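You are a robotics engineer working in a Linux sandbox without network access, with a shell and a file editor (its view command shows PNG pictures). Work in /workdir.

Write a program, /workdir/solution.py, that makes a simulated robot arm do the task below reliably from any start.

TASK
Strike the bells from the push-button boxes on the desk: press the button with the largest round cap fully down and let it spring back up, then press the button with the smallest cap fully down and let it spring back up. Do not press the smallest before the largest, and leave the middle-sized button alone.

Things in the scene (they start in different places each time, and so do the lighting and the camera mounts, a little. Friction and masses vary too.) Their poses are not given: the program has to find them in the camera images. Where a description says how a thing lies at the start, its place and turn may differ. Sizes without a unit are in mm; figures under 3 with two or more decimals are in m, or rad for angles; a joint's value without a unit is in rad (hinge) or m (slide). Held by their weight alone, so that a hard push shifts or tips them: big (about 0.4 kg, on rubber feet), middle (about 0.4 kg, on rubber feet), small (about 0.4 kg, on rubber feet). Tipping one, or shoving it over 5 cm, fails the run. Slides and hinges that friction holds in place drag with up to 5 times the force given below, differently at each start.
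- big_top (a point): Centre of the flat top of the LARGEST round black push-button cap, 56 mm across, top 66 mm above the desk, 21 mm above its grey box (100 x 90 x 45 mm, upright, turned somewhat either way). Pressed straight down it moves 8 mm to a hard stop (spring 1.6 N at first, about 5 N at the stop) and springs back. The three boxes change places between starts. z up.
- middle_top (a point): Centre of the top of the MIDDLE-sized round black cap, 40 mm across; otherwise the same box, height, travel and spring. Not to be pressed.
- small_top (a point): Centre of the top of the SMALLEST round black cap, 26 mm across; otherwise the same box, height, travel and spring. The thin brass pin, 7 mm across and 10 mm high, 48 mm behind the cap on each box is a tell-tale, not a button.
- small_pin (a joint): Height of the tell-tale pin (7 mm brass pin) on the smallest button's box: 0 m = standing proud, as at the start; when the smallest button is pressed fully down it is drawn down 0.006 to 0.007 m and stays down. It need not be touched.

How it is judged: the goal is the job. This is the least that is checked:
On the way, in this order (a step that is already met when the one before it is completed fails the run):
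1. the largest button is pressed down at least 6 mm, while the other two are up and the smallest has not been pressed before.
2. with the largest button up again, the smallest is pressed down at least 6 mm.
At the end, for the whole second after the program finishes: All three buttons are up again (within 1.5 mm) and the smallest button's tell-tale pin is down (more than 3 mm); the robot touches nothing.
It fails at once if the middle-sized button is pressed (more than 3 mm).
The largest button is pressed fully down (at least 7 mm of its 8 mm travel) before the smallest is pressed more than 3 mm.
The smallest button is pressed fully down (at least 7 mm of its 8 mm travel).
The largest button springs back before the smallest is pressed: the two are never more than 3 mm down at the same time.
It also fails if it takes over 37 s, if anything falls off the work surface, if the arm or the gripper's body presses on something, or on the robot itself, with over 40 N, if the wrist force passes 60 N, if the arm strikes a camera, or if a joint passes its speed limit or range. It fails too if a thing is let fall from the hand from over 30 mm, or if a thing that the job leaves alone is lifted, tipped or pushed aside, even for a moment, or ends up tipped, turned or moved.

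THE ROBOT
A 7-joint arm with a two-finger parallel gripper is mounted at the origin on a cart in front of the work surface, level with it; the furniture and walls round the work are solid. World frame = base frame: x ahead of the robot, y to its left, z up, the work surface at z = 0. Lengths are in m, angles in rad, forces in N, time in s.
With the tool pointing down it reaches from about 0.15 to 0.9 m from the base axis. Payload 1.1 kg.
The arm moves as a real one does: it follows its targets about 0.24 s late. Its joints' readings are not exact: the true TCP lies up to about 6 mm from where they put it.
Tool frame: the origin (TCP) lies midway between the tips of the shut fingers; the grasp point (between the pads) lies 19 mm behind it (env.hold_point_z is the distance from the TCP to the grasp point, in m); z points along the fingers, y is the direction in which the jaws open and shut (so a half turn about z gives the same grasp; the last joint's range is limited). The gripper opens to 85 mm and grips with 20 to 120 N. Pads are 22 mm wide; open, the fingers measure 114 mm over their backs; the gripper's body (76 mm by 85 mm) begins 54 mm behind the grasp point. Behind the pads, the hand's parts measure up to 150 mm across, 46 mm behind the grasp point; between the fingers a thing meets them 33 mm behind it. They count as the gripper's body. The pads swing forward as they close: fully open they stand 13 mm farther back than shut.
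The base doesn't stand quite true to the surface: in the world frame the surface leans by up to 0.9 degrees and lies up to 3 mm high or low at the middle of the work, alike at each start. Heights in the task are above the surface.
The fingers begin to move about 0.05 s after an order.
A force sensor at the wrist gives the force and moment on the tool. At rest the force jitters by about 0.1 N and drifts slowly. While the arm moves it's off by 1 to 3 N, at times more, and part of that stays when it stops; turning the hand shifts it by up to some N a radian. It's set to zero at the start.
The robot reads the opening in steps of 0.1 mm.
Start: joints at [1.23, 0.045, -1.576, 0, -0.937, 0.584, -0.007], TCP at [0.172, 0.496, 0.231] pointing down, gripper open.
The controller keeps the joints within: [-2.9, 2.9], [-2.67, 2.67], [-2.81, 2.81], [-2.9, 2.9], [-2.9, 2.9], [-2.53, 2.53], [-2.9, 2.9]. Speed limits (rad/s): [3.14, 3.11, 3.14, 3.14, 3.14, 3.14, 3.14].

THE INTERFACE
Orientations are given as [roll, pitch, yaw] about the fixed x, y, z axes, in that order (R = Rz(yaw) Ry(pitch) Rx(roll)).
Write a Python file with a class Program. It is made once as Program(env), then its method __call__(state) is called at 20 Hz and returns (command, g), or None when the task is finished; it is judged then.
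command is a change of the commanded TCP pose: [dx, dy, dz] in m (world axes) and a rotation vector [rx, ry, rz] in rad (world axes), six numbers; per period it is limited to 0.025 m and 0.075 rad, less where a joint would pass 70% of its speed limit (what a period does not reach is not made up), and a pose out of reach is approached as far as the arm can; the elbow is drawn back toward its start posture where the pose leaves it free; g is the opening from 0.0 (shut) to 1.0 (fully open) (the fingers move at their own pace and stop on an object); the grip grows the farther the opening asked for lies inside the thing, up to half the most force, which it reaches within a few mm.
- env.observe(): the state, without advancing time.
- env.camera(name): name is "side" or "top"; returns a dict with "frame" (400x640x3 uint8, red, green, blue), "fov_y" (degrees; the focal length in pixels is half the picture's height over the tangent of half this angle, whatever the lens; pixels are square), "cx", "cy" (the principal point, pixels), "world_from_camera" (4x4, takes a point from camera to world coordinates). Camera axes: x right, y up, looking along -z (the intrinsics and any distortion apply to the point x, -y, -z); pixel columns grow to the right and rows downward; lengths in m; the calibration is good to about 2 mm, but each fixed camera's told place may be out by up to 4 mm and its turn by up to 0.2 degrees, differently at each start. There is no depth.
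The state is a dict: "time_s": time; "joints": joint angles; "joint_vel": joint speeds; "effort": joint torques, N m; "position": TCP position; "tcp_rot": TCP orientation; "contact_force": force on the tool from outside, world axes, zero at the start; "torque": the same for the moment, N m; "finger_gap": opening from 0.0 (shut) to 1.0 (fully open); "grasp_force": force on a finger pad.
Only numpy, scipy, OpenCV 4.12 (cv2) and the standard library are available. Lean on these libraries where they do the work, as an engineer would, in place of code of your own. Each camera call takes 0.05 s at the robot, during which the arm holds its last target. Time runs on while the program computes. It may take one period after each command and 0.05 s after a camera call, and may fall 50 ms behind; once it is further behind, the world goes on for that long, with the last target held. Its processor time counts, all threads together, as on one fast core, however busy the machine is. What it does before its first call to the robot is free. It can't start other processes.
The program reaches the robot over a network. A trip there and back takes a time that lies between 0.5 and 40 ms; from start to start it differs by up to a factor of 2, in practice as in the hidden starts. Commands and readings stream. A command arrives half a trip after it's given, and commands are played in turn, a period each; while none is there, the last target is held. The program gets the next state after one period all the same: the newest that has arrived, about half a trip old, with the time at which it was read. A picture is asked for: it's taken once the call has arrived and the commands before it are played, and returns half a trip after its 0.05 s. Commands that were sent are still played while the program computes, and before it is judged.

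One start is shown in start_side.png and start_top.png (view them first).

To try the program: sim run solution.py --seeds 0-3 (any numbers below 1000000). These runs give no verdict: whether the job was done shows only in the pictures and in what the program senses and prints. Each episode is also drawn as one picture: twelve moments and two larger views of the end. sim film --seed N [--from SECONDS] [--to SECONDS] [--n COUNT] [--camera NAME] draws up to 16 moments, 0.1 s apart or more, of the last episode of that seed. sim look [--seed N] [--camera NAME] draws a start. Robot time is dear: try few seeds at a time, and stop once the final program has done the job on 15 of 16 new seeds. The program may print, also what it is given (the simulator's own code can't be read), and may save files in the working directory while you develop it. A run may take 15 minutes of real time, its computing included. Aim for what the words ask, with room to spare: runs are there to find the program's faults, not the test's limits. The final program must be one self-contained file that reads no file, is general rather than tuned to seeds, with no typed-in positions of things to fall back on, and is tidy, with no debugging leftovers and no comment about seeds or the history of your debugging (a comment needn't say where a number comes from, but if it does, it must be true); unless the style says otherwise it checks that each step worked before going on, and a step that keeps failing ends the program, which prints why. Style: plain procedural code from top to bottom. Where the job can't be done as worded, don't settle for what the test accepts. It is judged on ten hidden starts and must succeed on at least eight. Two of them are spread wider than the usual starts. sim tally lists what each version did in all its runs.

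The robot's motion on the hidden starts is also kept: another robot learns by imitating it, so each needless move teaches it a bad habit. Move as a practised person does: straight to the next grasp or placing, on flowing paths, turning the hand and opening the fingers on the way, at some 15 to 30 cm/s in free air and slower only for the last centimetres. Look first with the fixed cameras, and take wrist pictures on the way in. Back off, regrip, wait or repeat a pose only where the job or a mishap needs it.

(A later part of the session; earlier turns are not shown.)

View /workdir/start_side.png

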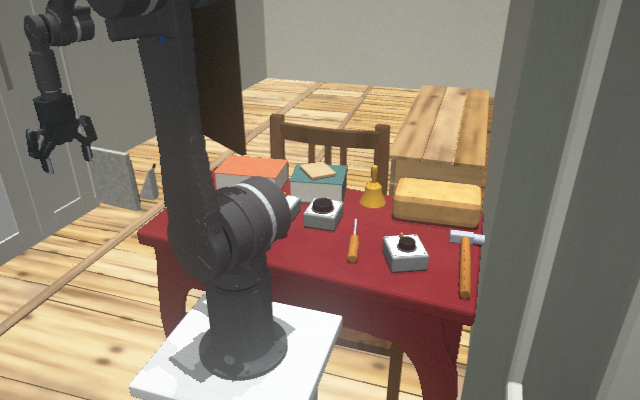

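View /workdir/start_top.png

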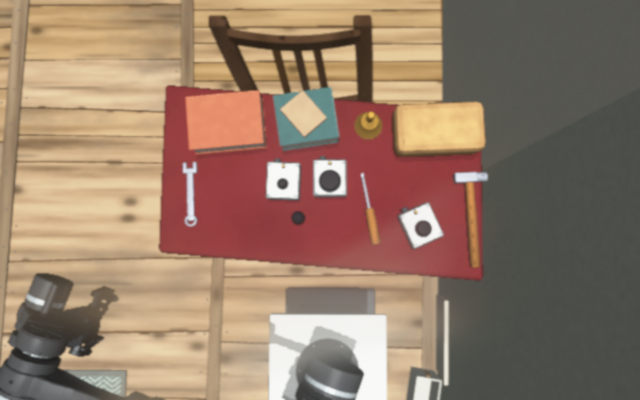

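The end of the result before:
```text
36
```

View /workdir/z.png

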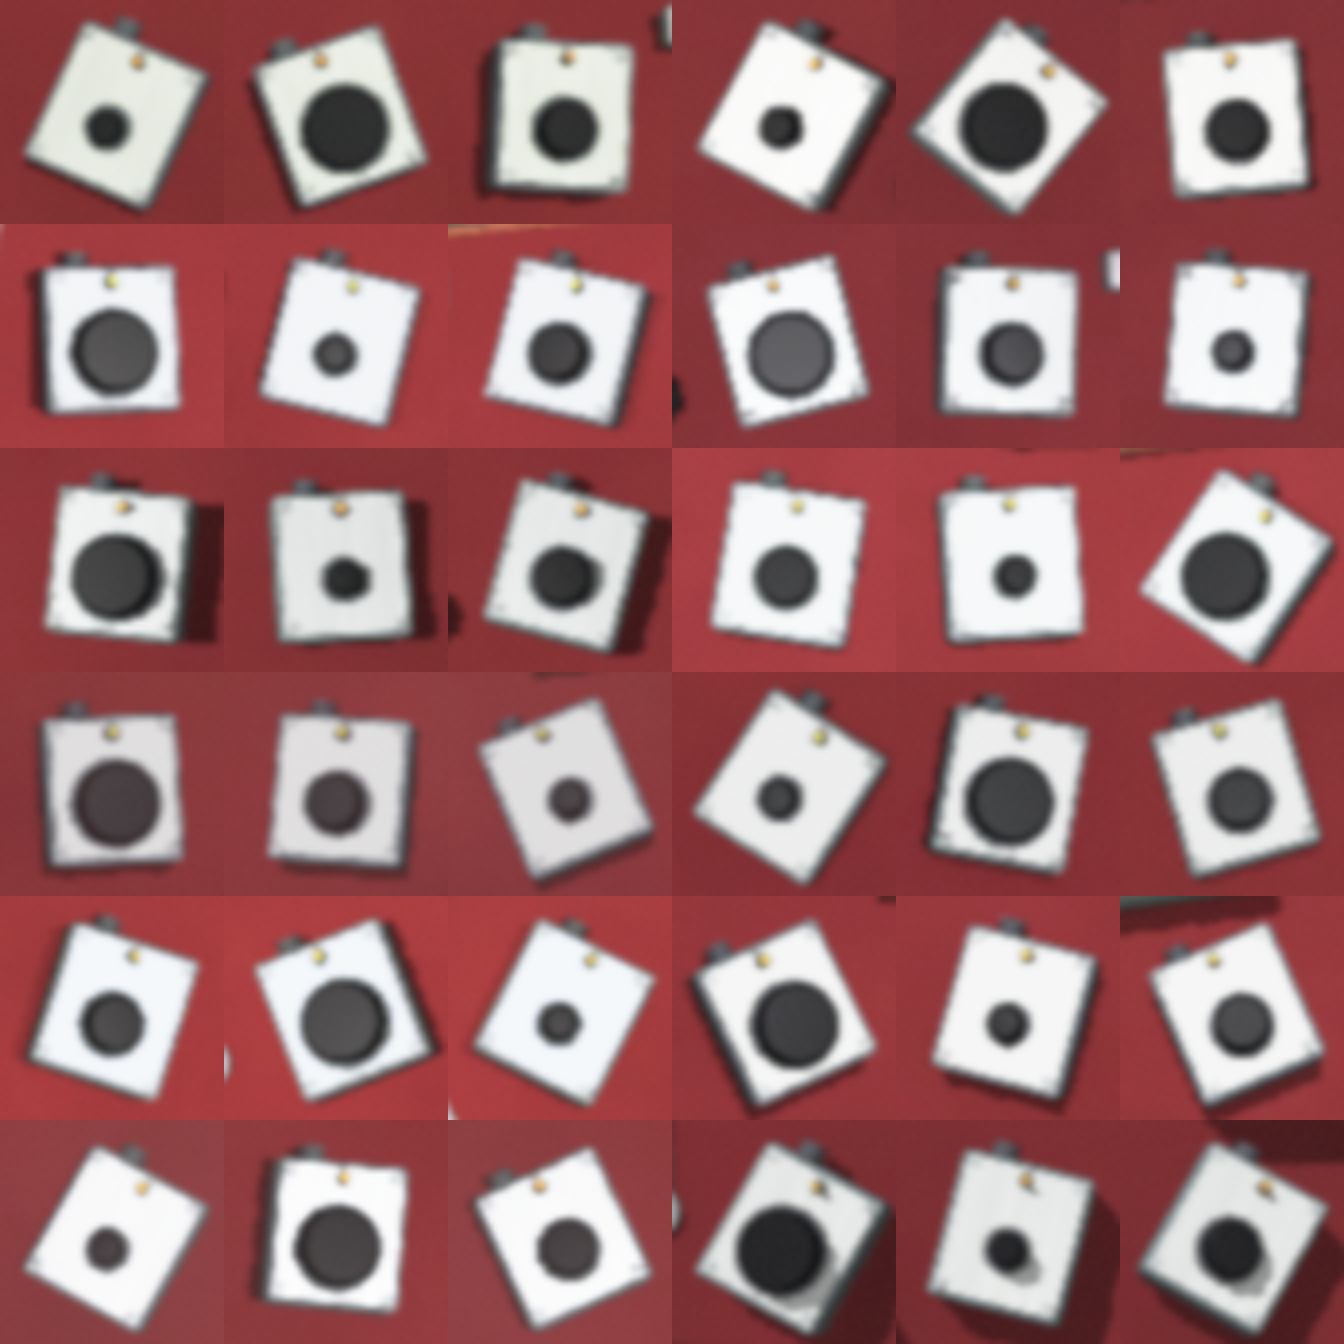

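```bash
cd /workdir; cat > vis.py <<'E'
import cv2
import numpy as np

CAP_DIAMETERS = {"largest": 0.056, "middle": 0.040, "smallest": 0.026}
CAP_TOP = 0.066
LID_TOP = 0.045

def pixels_to_plane(shot, pixels, height):
    """World x, y of the pixels (column, row) on the level plane at this height."""
    focal = shot["frame"].shape[0] / 2 / np.tan(np.radians(shot["fov_y"]) / 2)
    pose = np.asarray(shot["world_from_camera"])
    rays = np.column_stack([(pixels[:, 0] - shot["cx"]) / focal,
                            (shot["cy"] - pixels[:, 1]) / focal,
                            -np.ones(len(pixels))]) @ pose[:3, :3].T
    return pose[:2, 3] + rays[:, :2] * (height - pose[2, 3]) / rays[:, 2:]

def discs_on_lids(shot, mask):
    """Rows of (x, y, diameter) for the round holes in the mask's lid-sized patches."""
    contours, links = cv2.findContours(mask, cv2.RETR_CCOMP, cv2.CHAIN_APPROX_NONE)
    discs = []
    for i, contour in enumerate(contours):
        parent = links[0, i, 3]
        if parent < 0 or len(contour) < 16:
            continue
        rim = pixels_to_plane(shot, contour[:, 0], CAP_TOP-0.005).astype(np.float32)
        lid = pixels_to_plane(shot, contours[parent][:, 0], LID_TOP).astype(np.float32)
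        centre, axes, _ = cv2.fitEllipse(rim*1000)
        centre=np.array(centre)/1000
        radii = np.linalg.norm(rim - centre, axis=1)
        discs.append((*centre, 2*radii.mean(), radii.std(), cv2.contourArea(lid)/0.009))
    return discs
if __name__=="__main__":
    import pickle,glob,os,time
    np.set_printoptions(precision=4,suppress=True,linewidth=150)
    for f in sorted(glob.glob('data/*.pkl'),key=os.path.getmtime):
        s=pickle.load(open(f,'rb'))['top'];g=s['frame'].min(2)
        print(f)
        for t in (80,100,120,140,160,200):
            d=discs_on_lids(s,(g>t).astype(np.uint8))
            d=sorted([x for x in d if x[3]<0.003 and x[2]>0.018 and x[4]<4],key=lambda x:-x[2])
            print(t,' | '.join('%.1f %.1f d%.1f s%.1f a%.2f'%(*(1000*np.array(x[:4])),x[4]) for x in d))
E
python3 vis.py
python3 -c "
import pickle,cv2
a=pickle.load(open('data/95528920.pkl','rb'))['side']['frame'][190:290,300:440,::-1]
cv2.imwrite('z.png',cv2.resize(a,None,fx=7,fy=7,interpolation=cv2.INTER_CUBIC))"
```

View /workdir/z.png

```text
data/92862644.pkl
80 436.0 -25.9 d56.7 s0.7 a1.00 | 449.4 -264.6 d41.7 s0.7 a1.01 | 392.8 191.4 d26.5 s0.8 a1.01
100 435.8 -26.5 d58.5 s0.7 a0.95 | 449.3 -264.6 d43.1 s0.6 a0.95 | 393.1 191.1 d28.8 s0.7 a0.95
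120 435.9 -26.2 d60.3 s0.8 a0.91 | 449.5 -264.2 d44.6 s0.8 a0.90 | 85.5 349.2 d31.3 s2.9 a3.60 | 393.3 190.8 d30.2 s0.5 a0.91
140 436.0 -26.1 d61.9 s0.8 a0.88 | 449.4 -264.4 d46.5 s0.9 a0.87 | 392.8 191.2 d31.9 s0.9 a0.87
160 435.7 -26.5 d63.5 s0.7 a0.82 | 449.3 -264.5 d48.0 s0.7 a0.81 | 393.2 190.9 d34.0 s0.6 a0.82
200 449.5 -264.6 d52.5 s0.8 a0.72 | 393.2 190.9 d38.5 s0.7 a0.72
data/97990330.pkl
80 448.3 -225.4 d56.4 s0.6 a1.05 | 513.7 6.3 d40.9 s0.7 a1.03 | 433.1 243.6 d25.9 s0.7 a1.03
100 448.4 -224.9 d58.1 s0.9 a0.99 | 514.1 6.5 d42.3 s0.8 a0.97 | 433.1 243.6 d28.4 s0.6 a0.98
120 448.3 -225.1 d60.3 s0.7 a0.95 | 514.2 6.3 d43.5 s0.6 a0.94 | 432.8 244.0 d29.5 s0.7 a0.94 | 88.3 351.1 d29.3 s2.5 a3.69
140 448.3 -225.0 d61.2 s0.6 a0.91 | 513.9 6.9 d45.4 s0.7 a0.90 | 432.8 243.9 d31.2 s0.7 a0.90 | 66.5 -164.0 d19.1 s2.8 a2.88
160 448.3 -225.0 d62.5 s0.7 a0.87 | 513.7 6.8 d46.7 s0.7 a0.87 | 432.6 243.6 d32.0 s0.7 a0.88
200 448.2 -224.8 d66.1 s0.7 a0.77 | 513.7 6.9 d49.5 s0.8 a0.78 | 433.0 244.0 d35.5 s0.7 a0.79
data/89867798.pkl
80 500.2 274.8 d39.8 s0.7 a1.04 | 430.6 68.2 d25.2 s0.8 a1.03
100 432.5 -227.2 d57.8 s0.7 a0.96 | 500.2 274.7 d41.9 s0.7 a0.98 | 430.8 68.3 d27.4 s0.7 a0.97
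120 432.4 -227.0 d59.5 s0.7 a0.92 | 500.3 274.9 d44.1 s0.7 a0.93 | 430.5 68.1 d29.3 s0.8 a0.93
140 432.3 -227.0 d61.0 s0.8 a0.89 | 500.3 274.8 d45.2 s0.6 a0.89 | 430.5 67.9 d31.3 s0.7 a0.89
160 432.4 -227.0 d62.8 s0.8 a0.85 | 500.1 275.1 d46.7 s0.8 a0.86 | 430.9 68.0 d32.7 s0.8 a0.86
200 432.3 -227.0 d65.9 s0.8 a0.77 | 500.3 274.8 d50.0 s0.8 a0.77 | 430.5 67.7 d35.9 s0.7 a0.77
data/93410149.pkl
80 464.5 -277.2 d40.1 s0.7 a1.02 | 501.8 147.0 d25.4 s0.7 a1.02
100 430.8 9.7 d57.3 s0.7 a0.97 | 465.1 -277.6 d42.0 s0.8 a0.97 | 501.7 147.5 d28.1 s0.8 a0.96
120 430.9 10.0 d58.8 s0.8 a0.93 | 465.3 -277.4 d44.0 s0.7 a0.92 | 501.9 147.5 d29.7 s0.7 a0.92
140 430.9 10.1 d60.6 s0.7 a0.90 | 464.9 -277.6 d45.5 s0.7 a0.88 | 501.7 147.8 d30.9 s0.7 a0.89
160 430.7 9.8 d61.8 s0.7 a0.87 | 464.9 -277.5 d46.9 s0.8 a0.85 | 501.9 147.4 d32.3 s0.7 a0.85
200 430.8 9.9 d64.9 s0.8 a0.80 | 464.9 -277.5 d50.2 s0.8 a0.76 | 501.9 147.8 d35.4 s0.7 a0.77
data/98974293.pkl
80 451.9 219.5 d57.9 s0.9 a1.02 | 482.9 14.5 d42.5 s0.9 a1.02 | 466.8 -144.8 d28.4 s1.0 a1.03
100 451.7 219.4 d60.3 s0.8 a0.97 | 483.1 15.1 d44.5 s0.9 a0.97 | 466.4 -144.4 d30.4 s0.9 a0.97
120 451.7 219.6 d62.0 s1.0 a0.92 | 483.2 14.5 d46.4 s1.2 a0.92 | 466.3 -144.3 d32.2 s0.9 a0.91 | 82.5 347.2 d29.1 s2.9 a3.89 | 640.9 -535.8 d18.1 s2.3 a1.28
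140 451.6 219.7 d63.3 s1.2 a0.88 | 483.0 14.6 d47.9 s1.1 a0.89 | 466.9 -145.1 d33.7 s1.1 a0.89
160 451.6 219.4 d65.4 s1.0 a0.86 | 483.2 14.4 d50.4 s1.4 a0.84 | 466.4 -144.6 d36.2 s1.0 a0.82
200 483.0 14.1 d54.5 s1.7 a0.73 | 466.9 -144.5 d40.4 s1.3 a0.72
data/96042390.pkl
80 502.3 212.4 d55.3 s0.7 a1.07 | 463.8 12.6 d38.4 s0.7 a1.06 | 482.0 -191.8 d25.2 s0.7 a1.06
100 502.0 212.3 d57.6 s0.8 a1.01 | 463.5 12.5 d41.7 s0.7 a1.01 | 481.8 -191.7 d27.6 s0.7 a1.00
120 502.2 212.2 d59.0 s0.7 a0.97 | 463.4 12.5 d42.6 s0.6 a0.96 | 482.1 -191.9 d29.0 s0.7 a0.96 | 654.2 356.4 d28.9 s2.6 a0.79
140 502.1 212.5 d60.5 s0.8 a0.93 | 463.5 12.7 d44.0 s0.7 a0.92 | 482.0 -192.1 d30.3 s0.7 a0.92
160 502.5 212.1 d62.2 s0.7 a0.90 | 463.5 12.5 d46.1 s0.7 a0.90 | 481.6 -191.6 d31.9 s0.7 a0.89
200 501.9 212.1 d64.8 s0.7 a0.81 | 463.4 12.7 d48.7 s0.5 a0.82 | 481.8 -192.0 d35.1 s0.7 a0.80
data/82023212.pkl
80 428.9 -251.8 d57.2 s0.6 a1.02 | 480.0 236.6 d40.6 s0.6 a1.03 | 498.8 93.2 d26.4 s0.8 a1.03
100 428.8 -251.5 d58.9 s0.9 a0.95 | 480.6 236.6 d43.1 s0.8 a0.96 | 499.2 93.1 d29.0 s0.7 a0.96 | 659.9 357.3 d24.5 s2.1 a0.87
120 429.1 -251.6 d61.3 s0.7 a0.91 | 480.3 236.5 d45.3 s0.8 a0.91 | 499.3 92.8 d30.9 s0.8 a0.92
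140 429.0 -251.4 d62.6 s0.6 a0.87 | 480.3 236.5 d47.0 s0.7 a0.87 | 499.1 93.0 d32.8 s0.7 a0.88
160 429.0 -251.6 d65.0 s0.8 a0.80 | 480.6 236.1 d49.0 s0.7 a0.81 | 499.4 93.0 d34.4 s0.8 a0.82
200 480.3 236.0 d53.3 s0.8 a0.70 | 499.5 92.6 d39.4 s0.8 a0.71
data/82473009.pkl
80 464.5 -201.4 d56.9 s0.7 a1.00 | 503.1 17.8 d40.2 s0.7 a1.01 | 403.8 155.3 d26.7 s0.7 a1.02
100 464.6 -201.5 d58.6 s0.7 a0.95 | 502.9 17.5 d42.3 s0.8 a0.96 | 403.6 155.2 d28.9 s0.6 a0.97
120 464.6 -201.4 d60.3 s0.7 a0.91 | 503.1 17.6 d44.5 s0.7 a0.92 | 403.8 155.3 d29.8 s0.7 a0.92
140 464.4 -201.5 d62.1 s0.8 a0.87 | 503.4 17.8 d45.7 s0.6 a0.88 | 404.1 155.2 d32.0 s0.7 a0.88
160 464.4 -201.4 d63.7 s0.7 a0.83 | 502.8 17.3 d47.2 s0.7 a0.84 | 403.8 155.1 d33.3 s0.8 a0.85
200 503.1 17.6 d51.1 s0.7 a0.74 | 404.1 155.2 d36.6 s0.7 a0.74
data/95528920.pkl
80 427.3 272.3 d55.1 s0.7 a1.05 | 380.7 -226.1 d39.3 s0.7 a1.04 | 467.3 -97.6 d25.2 s0.6 a1.05 | 898.6 -642.1 d19.2 s1.8 a0.06
100 427.4 272.8 d57.9 s0.7 a0.99 | 380.6 -226.2 d41.4 s0.6 a0.98 | 467.4 -97.7 d27.7 s0.9 a0.99
120 427.6 272.7 d59.1 s0.6 a0.95 | 380.6 -226.2 d43.6 s0.9 a0.94 | 467.3 -97.6 d29.3 s0.7 a0.95
140 427.4 272.9 d61.2 s0.7 a0.91 | 380.5 -226.0 d45.5 s0.6 a0.90 | 467.3 -97.5 d30.9 s0.7 a0.91
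160 427.0 272.8 d62.4 s0.8 a0.87 | 380.4 -226.0 d46.3 s0.6 a0.87 | 467.5 -97.5 d32.3 s0.9 a0.87
200 427.2 272.9 d65.7 s0.8 a0.79 | 380.4 -226.1 d50.0 s0.7 a0.78 | 467.3 -97.7 d35.4 s0.6 a0.80
data/92180998.pkl
80 419.9 -278.4 d56.5 s0.8 a1.02 | 524.9 -4.4 d39.6 s0.8 a1.03 | 428.3 197.8 d25.8 s0.7 a1.03
100 419.9 -278.2 d58.5 s0.7 a0.97 | 525.0 -4.8 d42.3 s0.9 a0.98 | 429.1 197.7 d28.1 s0.8 a0.97
120 420.1 -278.1 d59.8 s0.7 a0.93 | 525.1 -4.4 d43.8 s0.6 a0.93 | 428.9 197.8 d29.7 s0.8 a0.93
140 420.2 -278.3 d61.6 s0.8 a0.89 | 525.3 -4.3 d44.9 s0.8 a0.90 | 429.2 197.9 d31.3 s0.7 a0.89
160 420.2 -278.2 d63.1 s0.8 a0.86 | 525.5 -4.6 d46.7 s0.8 a0.86 | 428.8 197.6 d32.3 s0.9 a0.86
200 525.2 -4.4 d49.6 s0.7 a0.78 | 428.9 197.8 d35.6 s0.7 a0.78
data/100848529.pkl
80 467.5 -236.3 d55.2 s0.9 a1.05 | 504.5 -23.0 d38.1 s0.8 a1.06 | 444.5 141.2 d24.4 s0.6 a1.07
100 467.3 -236.4 d56.9 s0.7 a0.98 | 504.8 -23.1 d40.9 s0.7 a0.99 | 444.0 141.6 d26.8 s0.7 a1.00 | 658.9 358.2 d25.6 s2.4 a1.86 | 717.0 208.4 d20.8 s2.8 a1.86
120 467.4 -236.6 d58.6 s0.7 a0.93 | 504.4 -23.0 d42.7 s0.8 a0.95 | 444.4 141.3 d29.2 s0.7 a0.94
140 467.2 -236.7 d60.1 s0.8 a0.90 | 504.4 -23.4 d43.8 s0.7 a0.91 | 443.9 141.0 d30.4 s0.8 a0.91
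160 467.1 -236.6 d61.5 s0.8 a0.87 | 504.2 -23.1 d45.5 s0.8 a0.88 | 444.1 141.3 d31.6 s0.7 a0.87
200 467.1 -236.8 d64.1 s0.7 a0.79 | 504.4 -23.3 d48.6 s0.7 a0.80 | 444.0 141.1 d34.8 s0.8 a0.79
data/99067580.pkl
80 372.1 280.1 d58.6 s0.8 a1.00 | 464.7 -216.0 d42.6 s0.7 a1.01 | 434.8 67.4 d28.4 s0.9 a1.00
100 371.8 279.6 d60.3 s0.9 a0.94 | 464.2 -216.3 d44.4 s0.8 a0.96 | 434.8 67.2 d29.9 s0.8 a0.95
120 371.6 279.7 d62.8 s1.0 a0.90 | 464.2 -216.4 d46.2 s0.8 a0.92 | 434.5 67.0 d32.2 s1.0 a0.91
140 371.2 279.0 d64.8 s1.3 a0.85 | 463.6 -216.7 d49.0 s1.2 a0.88 | 434.4 66.7 d34.6 s1.1 a0.87
160 462.7 -217.5 d52.3 s1.9 a0.84 | 433.1 65.8 d37.7 s2.1 a0.83
200 462.3 -217.6 d56.7 s2.3 a0.72 | 432.6 65.5 d42.9 s2.7 a0.72
```

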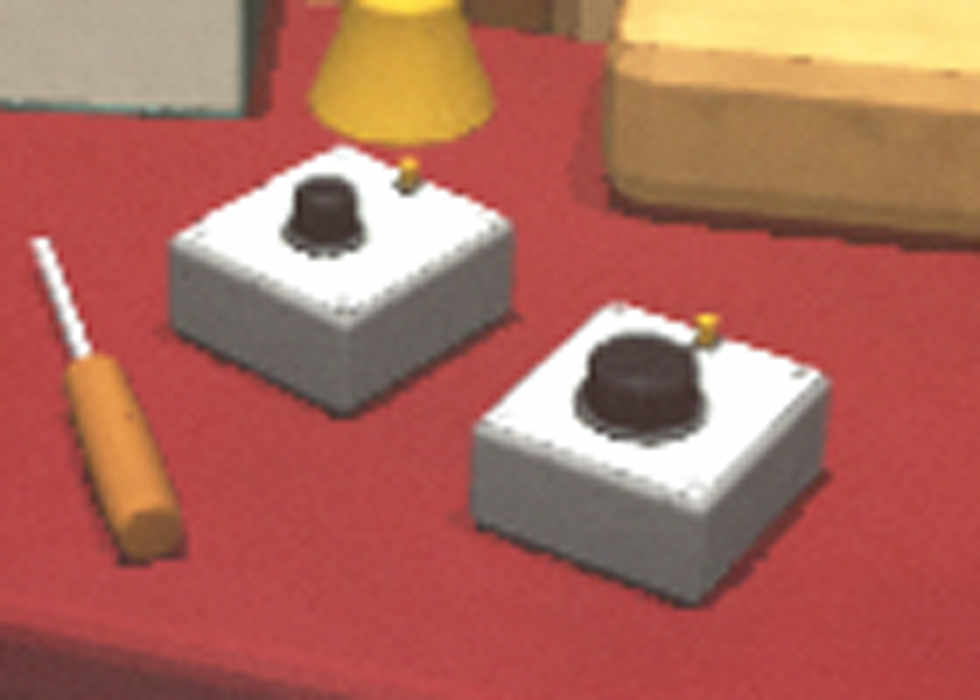

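```bash
cd /workdir; python3 - <<'E'
src=open('vis.py').read().split('if __name__')[0]
src+='''
from scipy.spatial.transform import Rotation as R
def job(env):
    s=env.camera('top')
    d=discs_on_lids(s,(s['frame'].min(2)>110).astype(np.uint8))
    d=sorted([x for x in d if x[3]<0.0013 and x[2]>0.02 and .7<x[4]<2],key=lambda x:-x[2])
    st=env.observe(); cmd=np.array(st['position']); log=[]; yaw=st['tcp_rot'][2]
    def step(p,w=0):
        nonlocal cmd,st
        dl=p-cmd; cmd=p
        st=yield np.r_[dl,0,0,w],0.0
        log.append(np.r_[st['time_s'],cmd,st['position'],st['contact_force'],st['torque'],st['joints'],st['tcp_rot']])
    for k,c in enumerate((d[0],d[2])):
        a=cmd.copy(); b=np.array([c[0],c[1],0.085]); n=int(np.linalg.norm(b-a)/0.18*20)+10
        p1=a+[0,0,.05*k];p2=b+[0,0,.08];u0=0
        for i in range(1,n+1):
            t=i/n;u=t
            yield from step((1-u)**3*a+3*u*(1-u)**2*p1+3*u*u*(1-u)*p2+u**3*b,0 if k else -yaw/n)
        f0=None
        for i in range(150):
            yield from step(cmd-[0,0,.0005])
            if i==10: f0=st['contact_force'][2]
            if f0 is not None and st['contact_force'][2]-f0>9: break
        for i in range(12): yield from step(cmd)
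        for i in range(30): yield from step(cmd+[0,0,.001])
    np.save('/workdir/probe.npy',log)
class Program:
    def __init__(s,env): s.g=job(env); s.first=True
    def __call__(s,st):
        try:
            if s.first: s.first=False; return next(s.g)
            return s.g.send(st)
        except StopIteration: return None
'''
open('probe.py','w').write(src)
E
sim run probe.py --seeds 0; python3 -c "
import numpy as np
L=np.load('probe.npy');np.set_printoptions(precision=2,suppress=True,linewidth=170)
for i,r in enumerate(L):
  if r[3]<.088 or i%5==0: print('%.2f cz %.1f z %.2f'%(r[0],r[3]*1e3,r[6]*1e3),(r[4:6]-r[1:3])*1e3,r[7:10],r[10:12], r[13:] if i%20==0 else '')
"
```

```text
seed 0: ran (20.15 s)
  peaks (forces smoothed over 0.04 s; joint_speed as a share of its limit): {'wrist_N': 26.12, 'joint_speed': 0.22}
seed 0 drawn, picture: /workdir/pics/film_13_0.png
1 run
0.10 cz 230.6 z 230.61 [-0.08  0.25] [-0.01 -0.11  0.07] [0. 0.] [ 1.23  0.05 -1.58  0.   -0.94  0.58 -0.01 -3.14  0.    1.24]
0.35 cz 229.8 z 230.92 [-2.73  7.84] [-0.29  0.8   0.2 ] [-0.01  0.02] 
0.60 cz 228.1 z 231.28 [-5.47 16.73] [-0.51 -0.02 -0.2 ] [ 0.01 -0.  ] 
0.85 cz 225.5 z 228.80 [-8.48 23.69] [ 0.66 -0.82  0.12] [ 0.02 -0.03] 
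1.10 cz 221.9 z 225.96 [-11.07  30.56] [ 0.6   0.13 -0.49] [-0.   -0.02] [ 1.15 -0.06 -1.68  0.   -0.97  0.55  0.12 -3.14 -0.    1.03]
1.35 cz 217.4 z 222.32 [-13.17  36.55] [ 0.13  0.85 -1.65] [ 0.   -0.03] 
1.60 cz 212.2 z 217.89 [-14.86  41.54] [1.05 1.12 0.14] [ 0.01 -0.03] 
1.85 cz 206.1 z 212.60 [-16.18  45.53] [ 2.03 -0.6  -0.64] [-0.01 -0.04] 
2.10 cz 199.3 z 206.44 [-17.13  48.44] [ 0.9  -0.36  0.83] [-0.02 -0.05] [ 0.79 -0.31 -1.93  0.   -1.05  0.47  0.01 -3.14 -0.    0.77]
2.35 cz 191.8 z 199.55 [-17.69  50.37] [ 1.66 -0.57 -0.71] [-0.04 -0.05] 
2.60 cz 183.6 z 191.92 [-17.93  51.27] [ 1.1  -1.88 -0.44] [-0.03 -0.05] 
2.85 cz 174.9 z 184.54 [-19.54  50.63] [ 2.18 -2.18  0.78] [-0.04 -0.04] 
3.10 cz 165.5 z 175.88 [-19.67  49.57] [3.15 0.28 0.69] [-0.03 -0.08] [ 0.13 -0.37 -2.03  0.   -1.05  0.42 -0.39  3.14 -0.    0.51]
3.35 cz 155.6 z 164.37 [-21.34  47.49] [ 1.6  -3.03  0.14] [-0.06 -0.07] 
3.60 cz 145.2 z 154.77 [-20.21  44.36] [ 1.24 -1.54 -1.7 ] [-0.07 -0.08] 
3.85 cz 134.4 z 144.60 [-18.64  39.96] [ 3.32 -2.07  0.31] [-0.06 -0.07] 
4.10 cz 123.2 z 133.98 [-16.25  34.23] [ 2.67 -2.72 -0.14] [-0.07 -0.08] [-0.33 -0.1  -1.91  0.   -0.92  0.41 -0.59 -3.14  0.    0.26]
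4.35 cz 111.6 z 123.02 [-10.22  26.26] [ 2.76 -3.13 -1.2 ] [-0.08 -0.07] 
4.60 cz 99.7 z 111.18 [-6.46 17.95] [ 3.16 -1.91 -0.08] [-0.08 -0.1 ] 
4.85 cz 87.5 z 99.21 [-2.89  8.71] [ 2.86 -3.49 -0.56] [-0.09 -0.1 ] 
4.90 cz 85.0 z 96.81 [-2.13  6.76] [ 3.1  -3.17  0.19] [-0.1  -0.09] 
4.95 cz 84.5 z 94.38 [-1.45  4.99] [ 3.06 -2.65 -0.18] [-0.1  -0.09] 
5.00 cz 84.0 z 92.02 [-0.99  3.67] [ 3.07 -3.23 -0.28] [-0.09 -0.08] 
5.05 cz 83.5 z 90.06 [-0.65  2.7 ] [ 2.73 -3.06 -0.34] [-0.09 -0.08] 
5.10 cz 83.0 z 88.58 [-0.26  1.95] [ 1.87 -2.68 -0.81] [-0.09 -0.07] [-0.47  0.11 -1.82  0.   -0.83  0.39 -0.49 -3.14  0.    0.02]
5.15 cz 82.5 z 87.49 [0.14 1.38] [ 1.56 -3.19 -0.76] [-0.09 -0.08] 
5.20 cz 82.0 z 86.70 [0.51 0.96] [ 2.4  -3.42 -0.37] [-0.1  -0.07] 
5.25 cz 81.5 z 86.09 [0.86 0.59] [ 2.52 -3.68  0.07] [-0.08 -0.08] 
5.30 cz 81.0 z 85.58 [1.18 0.31] [ 3.09 -2.78 -0.41] [-0.08 -0.1 ] 
5.35 cz 80.5 z 85.12 [1.46 0.08] [ 2.76 -2.43  0.25] [-0.09 -0.09] 
5.40 cz 80.0 z 84.74 [ 1.74 -0.12] [ 2.45 -2.36 -0.52] [-0.08 -0.08] 
5.45 cz 79.5 z 84.37 [ 2.   -0.32] [ 2.54 -2.95  0.19] [-0.1  -0.08] 
5.50 cz 79.0 z 83.89 [ 2.15 -0.45] [ 2.49 -3.12 -0.1 ] [-0.08 -0.1 ] 
5.55 cz 78.5 z 83.18 [ 2.   -0.38] [ 2.82 -2.7   0.55] [-0.09 -0.09] 
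5.60 cz 78.0 z 82.33 [ 1.6  -0.23] [ 2.38 -2.75  0.14] [-0.08 -0.09] 
5.65 cz 77.5 z 81.49 [ 1.24 -0.04] [ 2.21 -2.73  0.22] [-0.08 -0.08] 
5.70 cz 77.0 z 80.69 [0.94 0.09] [ 2.64 -3.08 -0.06] [-0.1  -0.08] 
5.75 cz 76.5 z 79.98 [0.73 0.18] [ 3.   -3.09  0.16] [-0.08 -0.09] 
5.80 cz 76.0 z 79.35 [0.6  0.23] [ 2.81 -2.68 -0.1 ] [-0.08 -0.09] 
5.85 cz 75.5 z 78.73 [0.46 0.27] [ 2.86 -2.68 -0.27] [-0.06 -0.09] 
5.90 cz 75.0 z 78.16 [0.41 0.31] [ 2.81 -3.25  0.29] [-0.1  -0.09] 
5.95 cz 74.5 z 77.60 [0.36 0.34] [ 3.29 -3.01  0.01] [-0.1 -0.1] 
6.00 cz 74.0 z 77.08 [0.31 0.35] [ 3.26 -2.49  0.23] [-0.08 -0.1 ] 
6.05 cz 73.5 z 76.54 [0.28 0.37] [ 2.62 -2.71  0.  ] [-0.09 -0.08] 
6.10 cz 73.0 z 76.02 [0.26 0.37] [ 2.83 -2.17 -0.14] [-0.09 -0.09] [-0.47  0.12 -1.83  0.   -0.82  0.37 -0.47 -3.14 -0.   -0.  ]
6.15 cz 72.5 z 75.50 [0.25 0.4 ] [ 2.81 -2.58 -0.09] [-0.07 -0.09] 
6.20 cz 72.0 z 74.99 [0.23 0.39] [ 2.93 -2.77  0.06] [-0.09 -0.09] 
6.25 cz 71.5 z 74.49 [0.24 0.39] [ 2.56 -2.94 -0.13] [-0.09 -0.1 ] 
6.30 cz 71.0 z 73.99 [0.23 0.4 ] [ 2.5  -2.96 -0.14] [-0.08 -0.09] 
6.35 cz 70.5 z 73.47 [0.22 0.39] [ 2.79 -2.62  0.22] [-0.08 -0.09] 
6.40 cz 70.0 z 72.96 [0.2  0.41] [ 2.78 -2.86 -0.16] [-0.09 -0.1 ] 
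6.45 cz 69.5 z 72.45 [0.18 0.4 ] [ 2.7  -2.6  -0.01] [-0.09 -0.1 ] 
6.50 cz 69.0 z 71.95 [0.2  0.42] [ 2.37 -2.79  0.05] [-0.09 -0.08] 
6.55 cz 68.5 z 71.45 [0.18 0.38] [ 2.32 -3.11 -0.07] [-0.09 -0.09] 
6.60 cz 68.0 z 70.96 [0.21 0.4 ] [ 2.56 -2.99  0.06] [-0.09 -0.09] 
6.65 cz 67.5 z 70.46 [0.2  0.39] [ 2.85 -2.79 -0.11] [-0.08 -0.09] 
6.70 cz 67.0 z 69.96 [0.21 0.42] [ 3.16 -2.49  0.15] [-0.07 -0.09] 
6.75 cz 66.5 z 69.44 [0.18 0.43] [ 2.73 -2.55  0.15] [-0.07 -0.09] 
6.80 cz 66.0 z 68.95 [0.18 0.42] [ 2.27 -2.67 -0.08] [-0.08 -0.08] 
6.85 cz 65.5 z 68.45 [0.21 0.42] [ 2.92 -2.68  0.05] [-0.08 -0.08] 
6.90 cz 65.0 z 67.96 [0.2  0.39] [ 2.29 -2.68  0.69] [-0.08 -0.09] 
6.95 cz 64.5 z 67.45 [0.19 0.41] [ 2.36 -2.63  0.37] [-0.07 -0.07] 
7.00 cz 64.0 z 66.96 [0.18 0.42] [ 2.42 -2.49 -0.03] [-0.09 -0.08] 
7.05 cz 63.5 z 66.46 [0.2  0.43] [ 2.56 -3.13  0.09] [-0.08 -0.06] 
7.10 cz 63.0 z 65.95 [0.19 0.39] [ 2.53 -2.41  0.22] [-0.08 -0.08] [-0.47  0.14 -1.84  0.   -0.81  0.36 -0.47 -3.14  0.   -0.  ]
7.15 cz 62.5 z 65.43 [0.17 0.41] [ 2.57 -2.48  0.35] [-0.08 -0.08] 
7.20 cz 62.0 z 64.95 [0.19 0.4 ] [ 2.66 -2.36 -0.01] [-0.06 -0.09] 
7.25 cz 61.5 z 64.45 [0.19 0.41] [ 2.74 -2.57 -0.6 ] [-0.09 -0.1 ] 
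7.30 cz 61.0 z 63.97 [0.19 0.4 ] [ 2.88 -2.92 -0.29] [-0.1 -0.1] 
7.35 cz 60.5 z 63.45 [0.19 0.39] [ 3.08 -2.85  0.17] [-0.1 -0.1] 
7.40 cz 60.0 z 62.98 [0.19 0.4 ] [ 2.63 -2.71  1.69] [-0.05 -0.06] 
7.45 cz 59.5 z 62.59 [0.19 0.39] [ 2.62 -2.64  1.35] [-0.05 -0.04] 
7.50 cz 59.0 z 62.14 [0.2  0.41] [ 2.64 -2.55  1.79] [-0.02 -0.03] 
7.55 cz 58.5 z 61.65 [0.2 0.4] [ 2.77 -2.14  1.92] [-0.01 -0.01] 
7.60 cz 58.0 z 61.17 [0.21 0.42] [ 2.53 -2.08  2.38] [0.02 0.  ] 
7.65 cz 57.5 z 60.70 [0.21 0.4 ] [ 2.26 -2.23  2.69] [0.03 0.01] 
7.70 cz 57.0 z 60.21 [0.22 0.38] [ 2.29 -1.84  2.74] [0.04 0.02] 
7.75 cz 56.5 z 59.66 [0.2 0.4] [ 2.06 -1.8   3.05] [0.07 0.03] 
7.80 cz 56.0 z 59.17 [0.22 0.4 ] [ 2.42 -1.53  3.3 ] [0.07 0.05] 
7.85 cz 55.5 z 58.62 [0.19 0.4 ] [ 2.37 -1.92  3.74] [0.08 0.04] 
7.90 cz 55.0 z 58.12 [0.2  0.41] [ 2.13 -1.52  4.04] [0.09 0.05] 
7.95 cz 54.5 z 57.61 [0.2  0.41] [ 1.96 -1.77  4.1 ] [0.09 0.07] 
8.00 cz 54.0 z 57.11 [0.2  0.39] [ 1.68 -1.92  4.34] [0.1  0.06] 
8.05 cz 53.5 z 56.60 [0.19 0.4 ] [ 2.04 -1.4   4.23] [0.12 0.08] 
8.10 cz 53.0 z 56.10 [0.2  0.41] [ 2.17 -1.35  4.9 ] [0.13 0.09] [-0.47  0.15 -1.84  0.   -0.8   0.35 -0.47 -3.14  0.   -0.  ]
8.15 cz 52.5 z 55.60 [0.21 0.41] [ 1.6  -1.68  4.94] [0.13 0.1 ] 
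8.20 cz 52.0 z 55.10 [0.19 0.42] [ 1.56 -1.59  6.16] [0.13 0.11] 
8.25 cz 51.5 z 54.92 [0.23 0.4 ] [ 0.27 -1.   14.93] [0.32 0.37] 
8.30 cz 51.5 z 54.88 [0.24 0.4 ] [-0.23 -0.47 16.9 ] [0.38 0.49] 
8.35 cz 51.5 z 54.84 [0.27 0.39] [-1.13 -0.35 19.87] [0.44 0.6 ] 
8.40 cz 51.5 z 54.79 [0.29 0.36] [-1.49 -0.01 21.78] [0.5 0.7] 
8.45 cz 51.5 z 54.75 [0.27 0.38] [-1.78  0.44 23.28] [0.55 0.75] 
8.50 cz 51.5 z 54.75 [0.29 0.37] [-1.8   0.55 23.88] [0.55 0.78] 
8.55 cz 51.5 z 54.73 [0.32 0.36] [-2.23  0.57 24.4 ] [0.59 0.81] 
8.60 cz 51.5 z 54.73 [0.29 0.36] [-2.2   0.58 24.96] [0.58 0.83] 
8.65 cz 51.5 z 54.71 [0.29 0.38] [-2.21  0.47 25.06] [0.6  0.85] 
8.70 cz 51.5 z 54.71 [0.29 0.37] [-2.22  0.68 25.3 ] [0.6  0.85] 
8.75 cz 51.5 z 54.70 [0.29 0.37] [-2.39  0.65 25.35] [0.61 0.85] 
8.80 cz 51.5 z 54.69 [0.31 0.37] [-2.28  0.62 25.61] [0.62 0.85] 
8.85 cz 51.5 z 54.70 [0.3  0.37] [-2.26  0.69 25.55] [0.6  0.85] 
8.90 cz 52.5 z 54.72 [0.32 0.37] [-2.46  0.7  25.56] [0.62 0.86] 
8.95 cz 53.5 z 54.70 [0.3  0.37] [-2.48  0.79 25.72] [0.61 0.86] 
9.00 cz 54.5 z 54.70 [0.31 0.36] [-2.38  0.69 25.61] [0.6  0.87] 
9.05 cz 55.5 z 54.71 [0.3  0.37] [-2.36  0.57 25.57] [0.6  0.85] 
9.10 cz 56.5 z 54.71 [0.31 0.37] [-2.38  0.85 25.67] [0.6  0.86] [-0.47  0.15 -1.84  0.   -0.8   0.35 -0.47 -3.14  0.   -0.  ]
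9.15 cz 57.5 z 54.73 [0.32 0.34] [-2.35  0.61 25.63] [0.61 0.86] 
9.20 cz 58.5 z 54.72 [0.31 0.35] [-2.37  0.68 25.58] [0.59 0.86] 
9.25 cz 59.5 z 54.70 [0.3  0.37] [-2.38  0.68 25.58] [0.6  0.85] 
9.30 cz 60.5 z 54.82 [0.29 0.38] [-1.29 -0.04 20.21] [0.49 0.67] 
9.35 cz 61.5 z 54.97 [0.25 0.39] [ 0.49 -0.83 12.96] [0.31 0.37] 
9.40 cz 62.5 z 55.09 [0.18 0.42] [ 1.71 -1.73  6.49] [0.15 0.1 ] 
9.45 cz 63.5 z 55.30 [0.17 0.43] [ 2.48 -2.12  4.5 ] [ 0.06 -0.05] 
9.50 cz 64.5 z 55.65 [0.14 0.45] [ 3.32 -2.59  3.91] [-0.02 -0.23] 
9.55 cz 65.5 z 56.46 [0.11 0.47] [ 4.69 -3.24  3.29] [-0.15 -0.46] 
9.60 cz 66.5 z 57.94 [0.1  0.46] [ 5.35 -3.92  3.83] [-0.19 -0.47] 
9.65 cz 67.5 z 59.79 [0.1  0.44] [ 4.99 -4.28  2.64] [-0.2  -0.46] 
9.70 cz 68.5 z 61.60 [0.09 0.46] [ 4.76 -3.61  1.48] [-0.22 -0.46] 
9.75 cz 69.5 z 63.26 [-0.04  0.51] [ 3.95 -4.02  0.35] [-0.15 -0.23] 
9.80 cz 70.5 z 64.51 [-1.    1.03] [ 2.57 -2.62  0.03] [-0.09 -0.08] 
9.85 cz 71.5 z 65.66 [-1.35  1.21] [ 2.79 -2.68  0.3 ] [-0.08 -0.09] 
9.90 cz 72.5 z 66.94 [-1.13  1.09] [ 2.15 -2.6  -0.2 ] [-0.09 -0.09] 
9.95 cz 73.5 z 68.32 [-0.8   0.91] [ 2.51 -2.79 -0.22] [-0.1  -0.09] 
10.00 cz 74.5 z 69.68 [-0.52  0.76] [ 2.52 -2.62 -0.58] [-0.11 -0.09] 
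10.05 cz 75.5 z 70.96 [-0.3   0.64] [ 2.42 -2.08 -0.43] [-0.1  -0.08] 
10.10 cz 76.5 z 72.18 [-0.14  0.57] [ 3.1  -2.57  0.15] [-0.08 -0.09] [-0.47  0.13 -1.83  0.   -0.82  0.37 -0.47 -3.14  0.   -0.  ]
10.15 cz 77.5 z 73.32 [-0.04  0.51] [ 3.07 -2.12 -0.38] [-0.09 -0.1 ] 
10.20 cz 78.5 z 74.42 [0.02 0.48] [ 2.5  -2.65 -0.61] [-0.11 -0.09] 
10.25 cz 79.5 z 75.48 [0.08 0.46] [ 2.13 -2.76 -0.12] [-0.1  -0.08] 
10.30 cz 80.5 z 76.50 [0.08 0.45] [ 2.93 -3.19  0.1 ] [-0.1  -0.11] 
10.35 cz 81.5 z 77.53 [0.1  0.44] [ 2.63 -3.37 -0.36] [-0.1  -0.08] 
10.40 cz 83.9 z 78.57 [0.15 0.08] [ 2.48 -2.41 -0.11] [-0.09 -0.1 ] 
10.45 cz 86.3 z 79.66 [ 0.16 -0.99] [ 2.59 -2.21 -0.68] [-0.08 -0.09] 
10.60 cz 93.2 z 84.32 [-0.17 -7.93] [ 3.15 -3.38  0.02] [-0.11 -0.1 ] 
10.85 cz 104.0 z 96.31 [  1.83 -21.49] [ 2.08 -3.75 -0.89] [-0.1  -0.07] 
11.10 cz 113.5 z 106.93 [  2.78 -31.88] [ 2.69 -4.34 -0.71] [-0.12 -0.08] [-0.4   0.05 -1.83 -0.   -0.86  0.4  -0.4   3.14 -0.   -0.  ]
11.35 cz 121.5 z 115.27 [  2.32 -40.01] [ 1.95 -3.28  0.25] [-0.09 -0.08] 
11.60 cz 127.6 z 123.08 [  2.76 -46.26] [ 1.91 -3.21  0.17] [-0.1  -0.08] 
11.85 cz 131.5 z 128.99 [  3.07 -49.85] [ 2.05 -3.97  0.75] [-0.1  -0.08] 
12.10 cz 133.0 z 132.68 [  3.16 -50.82] [ 2.74 -2.97 -0.87] [-0.1  -0.08] [ 0.   -0.08 -1.9  -0.   -0.92  0.4  -0.    3.14 -0.    0.  ]
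12.35 cz 131.6 z 133.07 [  0.08 -49.45] [ 3.35 -1.93 -0.74] [-0.09 -0.08] 
12.60 cz 127.2 z 131.83 [ -1.71 -45.72] [ 3.11 -1.55  0.68] [-0.1 -0.1] 
12.85 cz 119.4 z 127.19 [ -2.08 -38.91] [ 1.79 -2.71  0.23] [-0.09 -0.09] 
13.10 cz 107.9 z 119.21 [ -2.3  -29.15] [ 3.   -1.76 -0.59] [-0.07 -0.09] [ 0.42  0.01 -1.84 -0.   -0.88  0.41  0.42  3.14  0.    0.  ]
13.35 cz 92.4 z 106.85 [ -0.44 -15.89] [ 3.68 -2.73  0.41] [-0.08 -0.1 ] 
13.45 cz 85.0 z 100.82 [-0.09 -9.9 ] [ 2.41 -1.71  1.22] [-0.08 -0.09] 
13.50 cz 84.5 z 97.72 [ 0.09 -7.09] [ 2.26 -2.19 -0.15] [-0.07 -0.07] 
13.55 cz 84.0 z 94.94 [ 0.57 -4.74] [ 2.49 -2.11 -0.29] [-0.08 -0.08] 
13.60 cz 83.5 z 92.66 [ 1.13 -2.97] [ 2.7  -2.67 -0.73] [-0.1  -0.09] 
13.65 cz 83.0 z 90.94 [ 1.61 -1.65] [ 2.2  -3.01 -0.73] [-0.09 -0.08] 
13.70 cz 82.5 z 89.70 [ 2.1  -0.66] [ 2.78 -2.9  -0.24] [-0.1  -0.08] 
13.75 cz 82.0 z 88.61 [ 2.39 -0.02] [ 3.   -2.51  0.14] [-0.08 -0.11] 
13.80 cz 81.5 z 87.46 [2.23 0.22] [ 2.58 -3.28  0.53] [-0.09 -0.11] 
13.85 cz 81.0 z 86.27 [1.85 0.26] [ 2.34 -2.66  0.46] [-0.08 -0.08] 
13.90 cz 80.5 z 85.19 [1.45 0.2 ] [ 2.06 -2.72  0.3 ] [-0.08 -0.08] 
13.95 cz 80.0 z 84.27 [1.19 0.2 ] [ 1.61 -2.75  0.26] [-0.09 -0.06] 
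14.00 cz 79.5 z 83.42 [0.96 0.16] [ 2.56 -2.29  0.5 ] [-0.09 -0.09] 
14.05 cz 79.0 z 82.72 [0.84 0.19] [ 2.41 -2.28 -0.01] [-0.09 -0.08] 
14.10 cz 78.5 z 82.04 [0.7  0.18] [ 2.39 -2.49  0.59] [-0.09 -0.09] [ 0.51  0.11 -1.83 -0.   -0.83  0.38  0.51  3.14 -0.   -0.  ]
14.15 cz 78.0 z 81.39 [0.6  0.19] [ 2.53 -2.12 -0.01] [-0.09 -0.09] 
14.20 cz 77.5 z 80.79 [0.53 0.18] [ 2.68 -2.7   0.06] [-0.1  -0.09] 
14.25 cz 77.0 z 80.21 [0.46 0.19] [ 2.66 -2.79  0.15] [-0.09 -0.08] 
14.30 cz 76.5 z 79.64 [0.42 0.17] [ 2.62 -2.6   0.12] [-0.1  -0.08] 
14.35 cz 76.0 z 79.11 [0.39 0.18] [ 2.77 -2.84  0.03] [-0.09 -0.09] 
14.40 cz 75.5 z 78.56 [0.36 0.17] [ 2.98 -3.38 -0.07] [-0.1  -0.08] 
14.45 cz 75.0 z 78.04 [0.35 0.19] [ 2.62 -2.98 -0.11] [-0.1  -0.08] 
14.50 cz 74.5 z 77.53 [0.35 0.17] [ 2.79 -2.6   0.33] [-0.09 -0.1 ] 
14.55 cz 74.0 z 77.02 [0.32 0.18] [ 2.58 -2.95 -0.01] [-0.11 -0.07] 
14.60 cz 73.5 z 76.49 [0.31 0.15] [ 2.67 -2.77 -0.03] [-0.11 -0.08] 
14.65 cz 73.0 z 75.98 [0.31 0.17] [ 2.63 -3.07 -0.24] [-0.09 -0.09] 
14.70 cz 72.5 z 75.47 [0.29 0.15] [ 2.79 -2.8  -0.31] [-0.09 -0.09] 
14.75 cz 72.0 z 74.95 [0.28 0.17] [ 2.55 -2.99 -0.13] [-0.1  -0.09] 
14.80 cz 71.5 z 74.45 [0.23 0.25] [ 2.72 -2.92  0.1 ] [-0.09 -0.09] 
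14.85 cz 71.0 z 73.94 [0.18 0.32] [ 2.59 -2.94 -0.17] [-0.1  -0.08] 
14.90 cz 70.5 z 73.47 [0.19 0.36] [ 2.56 -3.13 -0.08] [-0.1  -0.09] 
14.95 cz 70.0 z 72.94 [0.17 0.36] [ 2.62 -2.91 -0.2 ] [-0.1  -0.11] 
15.00 cz 69.5 z 72.48 [0.18 0.36] [ 2.45 -2.91 -0.23] [-0.09 -0.1 ] 
15.05 cz 69.0 z 71.97 [0.18 0.36] [ 2.51 -3.14  0.44] [-0.08 -0.09] 
15.10 cz 68.5 z 71.46 [0.19 0.34] [ 2.56 -2.46  0.47] [-0.1  -0.08] [ 0.51  0.12 -1.84 -0.   -0.82  0.36  0.51  3.14  0.    0.  ]
15.15 cz 68.0 z 70.94 [0.18 0.36] [ 1.91 -2.71  0.06] [-0.1  -0.09] 
15.20 cz 67.5 z 70.46 [0.18 0.35] [ 2.5  -3.18  0.26] [-0.1  -0.08] 
15.25 cz 67.0 z 69.94 [0.16 0.35] [ 2.73 -2.74  0.21] [-0.1  -0.08] 
15.30 cz 66.5 z 69.47 [0.19 0.35] [ 2.68 -3.1  -0.05] [-0.1 -0.1] 
15.35 cz 66.0 z 68.94 [0.17 0.34] [ 2.79 -3.22 -0.2 ] [-0.1  -0.09] 
15.40 cz 65.5 z 68.44 [0.18 0.35] [ 2.59 -3.05  0.02] [-0.11 -0.09] 
15.45 cz 65.0 z 67.93 [0.16 0.36] [ 2.85 -2.6   0.03] [-0.1  -0.09] 
15.50 cz 64.5 z 67.44 [0.16 0.34] [ 2.58 -3.15  0.13] [-0.09 -0.08] 
15.55 cz 64.0 z 66.94 [0.16 0.35] [ 2.47 -3.47 -0.37] [-0.12 -0.07] 
15.60 cz 63.5 z 66.46 [0.2  0.35] [ 2.97 -3.4   0.09] [-0.1  -0.09] 
15.65 cz 63.0 z 65.95 [0.18 0.37] [ 3.44 -3.28 -0.31] [-0.09 -0.1 ] 
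15.70 cz 62.5 z 65.44 [0.16 0.35] [ 3.09 -2.59  0.15] [-0.08 -0.1 ] 
15.75 cz 62.0 z 64.97 [0.19 0.36] [ 3.43 -2.86 -0.12] [-0.09 -0.12] 
15.80 cz 61.5 z 64.45 [0.18 0.35] [ 2.86 -2.43 -0.26] [-0.08 -0.08] 
15.85 cz 61.0 z 63.95 [0.19 0.36] [ 2.54 -2.64  0.04] [-0.08 -0.08] 
15.90 cz 60.5 z 63.46 [0.19 0.34] [ 2.71 -2.53 -0.14] [-0.09 -0.08] 
15.95 cz 60.0 z 63.01 [0.19 0.34] [ 2.5  -2.37  1.28] [-0.12 -0.04] 
16.00 cz 59.5 z 62.60 [0.19 0.35] [ 2.3  -2.71  1.89] [-0.14 -0.02] 
16.05 cz 59.0 z 62.15 [0.19 0.35] [ 2.18 -3.16  1.83] [-0.14 -0.01] 
16.10 cz 58.5 z 61.68 [0.19 0.37] [ 2.48 -2.88  2.65] [-0.16  0.02] [ 0.51  0.13 -1.85  0.   -0.81  0.35  0.51  3.14  0.    0.  ]
16.15 cz 58.0 z 61.19 [0.18 0.35] [ 2.11 -3.11  2.47] [-0.16  0.04] 
16.20 cz 57.5 z 60.70 [0.2  0.35] [ 2.07 -3.48  2.66] [-0.18  0.05] 
16.25 cz 57.0 z 60.18 [0.17 0.35] [ 2.09 -3.53  3.4 ] [-0.19  0.07] 
16.30 cz 56.5 z 59.66 [0.18 0.36] [ 1.97 -3.64  3.29] [-0.2   0.06] 
16.35 cz 56.0 z 59.13 [0.2  0.35] [ 1.52 -3.61  3.9 ] [-0.21  0.09] 
16.40 cz 55.5 z 58.63 [0.18 0.34] [ 1.17 -3.74  3.89] [-0.22  0.1 ] 
16.45 cz 55.0 z 58.11 [0.19 0.35] [ 1.61 -3.57  3.88] [-0.23  0.07] 
16.50 cz 54.5 z 57.61 [0.19 0.36] [ 2.09 -3.26  4.02] [-0.22  0.07] 
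16.55 cz 54.0 z 57.13 [0.2  0.36] [ 1.81 -3.14  4.31] [-0.23  0.09] 
16.60 cz 53.5 z 56.60 [0.19 0.35] [ 1.74 -3.52  4.66] [-0.23  0.1 ] 
16.65 cz 53.0 z 56.09 [0.19 0.34] [ 1.6  -3.33  4.72] [-0.25  0.12] 
16.70 cz 52.5 z 55.60 [0.19 0.35] [ 1.26 -3.24  4.81] [-0.24  0.14] 
16.75 cz 52.0 z 55.18 [0.21 0.37] [ 0.66 -3.6  10.59] [-0.31  0.29] 
16.80 cz 52.0 z 55.06 [0.22 0.36] [ 0.04 -4.24 15.1 ] [-0.4   0.48] 
16.85 cz 52.0 z 55.04 [0.24 0.39] [-0.63 -4.43 17.  ] [-0.45  0.57] 
16.90 cz 52.0 z 54.98 [0.26 0.4 ] [-0.79 -4.73 18.83] [-0.49  0.66] 
16.95 cz 52.0 z 54.96 [0.28 0.43] [-1.27 -5.16 20.14] [-0.53  0.73] 
17.00 cz 52.0 z 54.95 [0.29 0.4 ] [-1.56 -5.27 21.09] [-0.54  0.79] 
17.05 cz 52.0 z 54.92 [0.29 0.41] [-1.66 -5.38 21.63] [-0.57  0.8 ] 
17.10 cz 52.0 z 54.91 [0.26 0.4 ] [-1.7  -5.16 22.08] [-0.58  0.84] [ 0.51  0.14 -1.85  0.   -0.8   0.34  0.51  3.14  0.    0.  ]
17.15 cz 52.0 z 54.92 [0.29 0.44] [-2.1  -5.51 22.24] [-0.58  0.85] 
17.20 cz 52.0 z 54.91 [0.28 0.44] [-1.89 -5.51 22.54] [-0.58  0.86] 
17.25 cz 52.0 z 54.90 [0.3  0.42] [-2.3  -5.26 22.57] [-0.6   0.87] 
17.30 cz 52.0 z 54.89 [0.29 0.42] [-2.12 -5.55 22.64] [-0.58  0.87] 
17.35 cz 52.0 z 54.91 [0.29 0.42] [-1.95 -5.43 22.59] [-0.6   0.87] 
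17.40 cz 53.0 z 54.91 [0.29 0.42] [-2.22 -5.48 22.85] [-0.6   0.86] 
17.45 cz 54.0 z 54.91 [0.31 0.44] [-2.09 -5.39 22.85] [-0.6   0.88] 
17.50 cz 55.0 z 54.92 [0.31 0.41] [-2.15 -5.51 22.74] [-0.59  0.89] 
17.55 cz 56.0 z 54.90 [0.29 0.42] [-1.92 -5.41 22.63] [-0.59  0.87] 
17.60 cz 57.0 z 54.92 [0.31 0.42] [-2.06 -5.62 22.6 ] [-0.59  0.88] 
17.65 cz 58.0 z 54.91 [0.31 0.43] [-2.08 -5.57 22.57] [-0.6   0.88] 
17.70 cz 59.0 z 54.90 [0.3 0.4] [-1.98 -5.42 22.66] [-0.59  0.87] 
17.75 cz 60.0 z 54.91 [0.31 0.41] [-2.02 -5.41 22.45] [-0.59  0.87] 
17.80 cz 61.0 z 55.03 [0.27 0.41] [-0.92 -4.7  17.51] [-0.48  0.64] 
17.85 cz 62.0 z 55.18 [0.23 0.38] [ 0.47 -3.86 10.02] [-0.36  0.37] 
17.90 cz 63.0 z 55.34 [0.2  0.37] [ 1.96 -3.2   4.1 ] [-0.24  0.08] 
17.95 cz 64.0 z 55.58 [0.15 0.33] [ 2.61 -2.73  4.33] [-0.17 -0.05] 
18.00 cz 65.0 z 56.08 [0.11 0.31] [ 3.95 -2.07  3.93] [-0.02 -0.35] 
18.05 cz 66.0 z 57.15 [0.06 0.29] [ 4.74 -2.01  3.68] [ 0.05 -0.48] 
18.10 cz 67.0 z 58.87 [0.11 0.3 ] [ 4.22 -2.29  2.83] [ 0.05 -0.45] [ 0.51  0.14 -1.85 -0.   -0.8   0.35  0.51 -3.14 -0.    0.  ]
18.15 cz 68.0 z 60.72 [0.1 0.3] [ 4.22 -2.05  1.76] [ 0.06 -0.46] 
18.20 cz 69.0 z 62.48 [0.08 0.3 ] [ 3.79 -2.87  0.72] [ 0.02 -0.38] 
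18.25 cz 70.0 z 63.95 [-0.41  0.01] [ 1.9  -3.47 -0.55] [-0.11 -0.08] 
18.30 cz 71.0 z 65.11 [-1.3  -0.36] [ 3.37 -3.26 -0.02] [-0.12 -0.1 ] 
18.35 cz 72.0 z 66.30 [-1.35 -0.31] [ 2.83 -3.14 -0.09] [-0.11 -0.08] 
18.40 cz 73.0 z 67.63 [-1.08 -0.17] [ 2.9  -2.75 -0.07] [-0.1  -0.08] 
18.45 cz 74.0 z 68.99 [-0.75  0.02] [ 2.38 -2.87  0.12] [-0.1  -0.08] 
18.50 cz 75.0 z 70.30 [-0.51  0.13] [ 2.47 -3.05 -0.08] [-0.1 -0.1] 
18.55 cz 76.0 z 71.56 [-0.3   0.25] [ 2.39 -2.58  0.32] [-0.09 -0.09] 
18.60 cz 77.0 z 72.71 [-0.19  0.31] [ 2.17 -2.49 -0.24] [-0.09 -0.09] 
18.65 cz 78.0 z 73.85 [-0.1   0.38] [ 2.4  -2.34 -0.75] [-0.09 -0.08] 
18.70 cz 79.0 z 74.93 [-0.05  0.4 ] [ 2.88 -2.96 -0.45] [-0.11 -0.08] 
18.75 cz 80.0 z 75.99 [-0.02  0.44] [ 2.51 -2.99 -0.13] [-0.09 -0.09] 
18.80 cz 81.0 z 77.03 [0.03 0.44] [ 2.59 -2.23 -0.16] [-0.09 -0.08] 
18.85 cz 82.0 z 78.05 [0.04 0.45] [ 2.64 -2.65 -0.39] [-0.1 -0.1]
```

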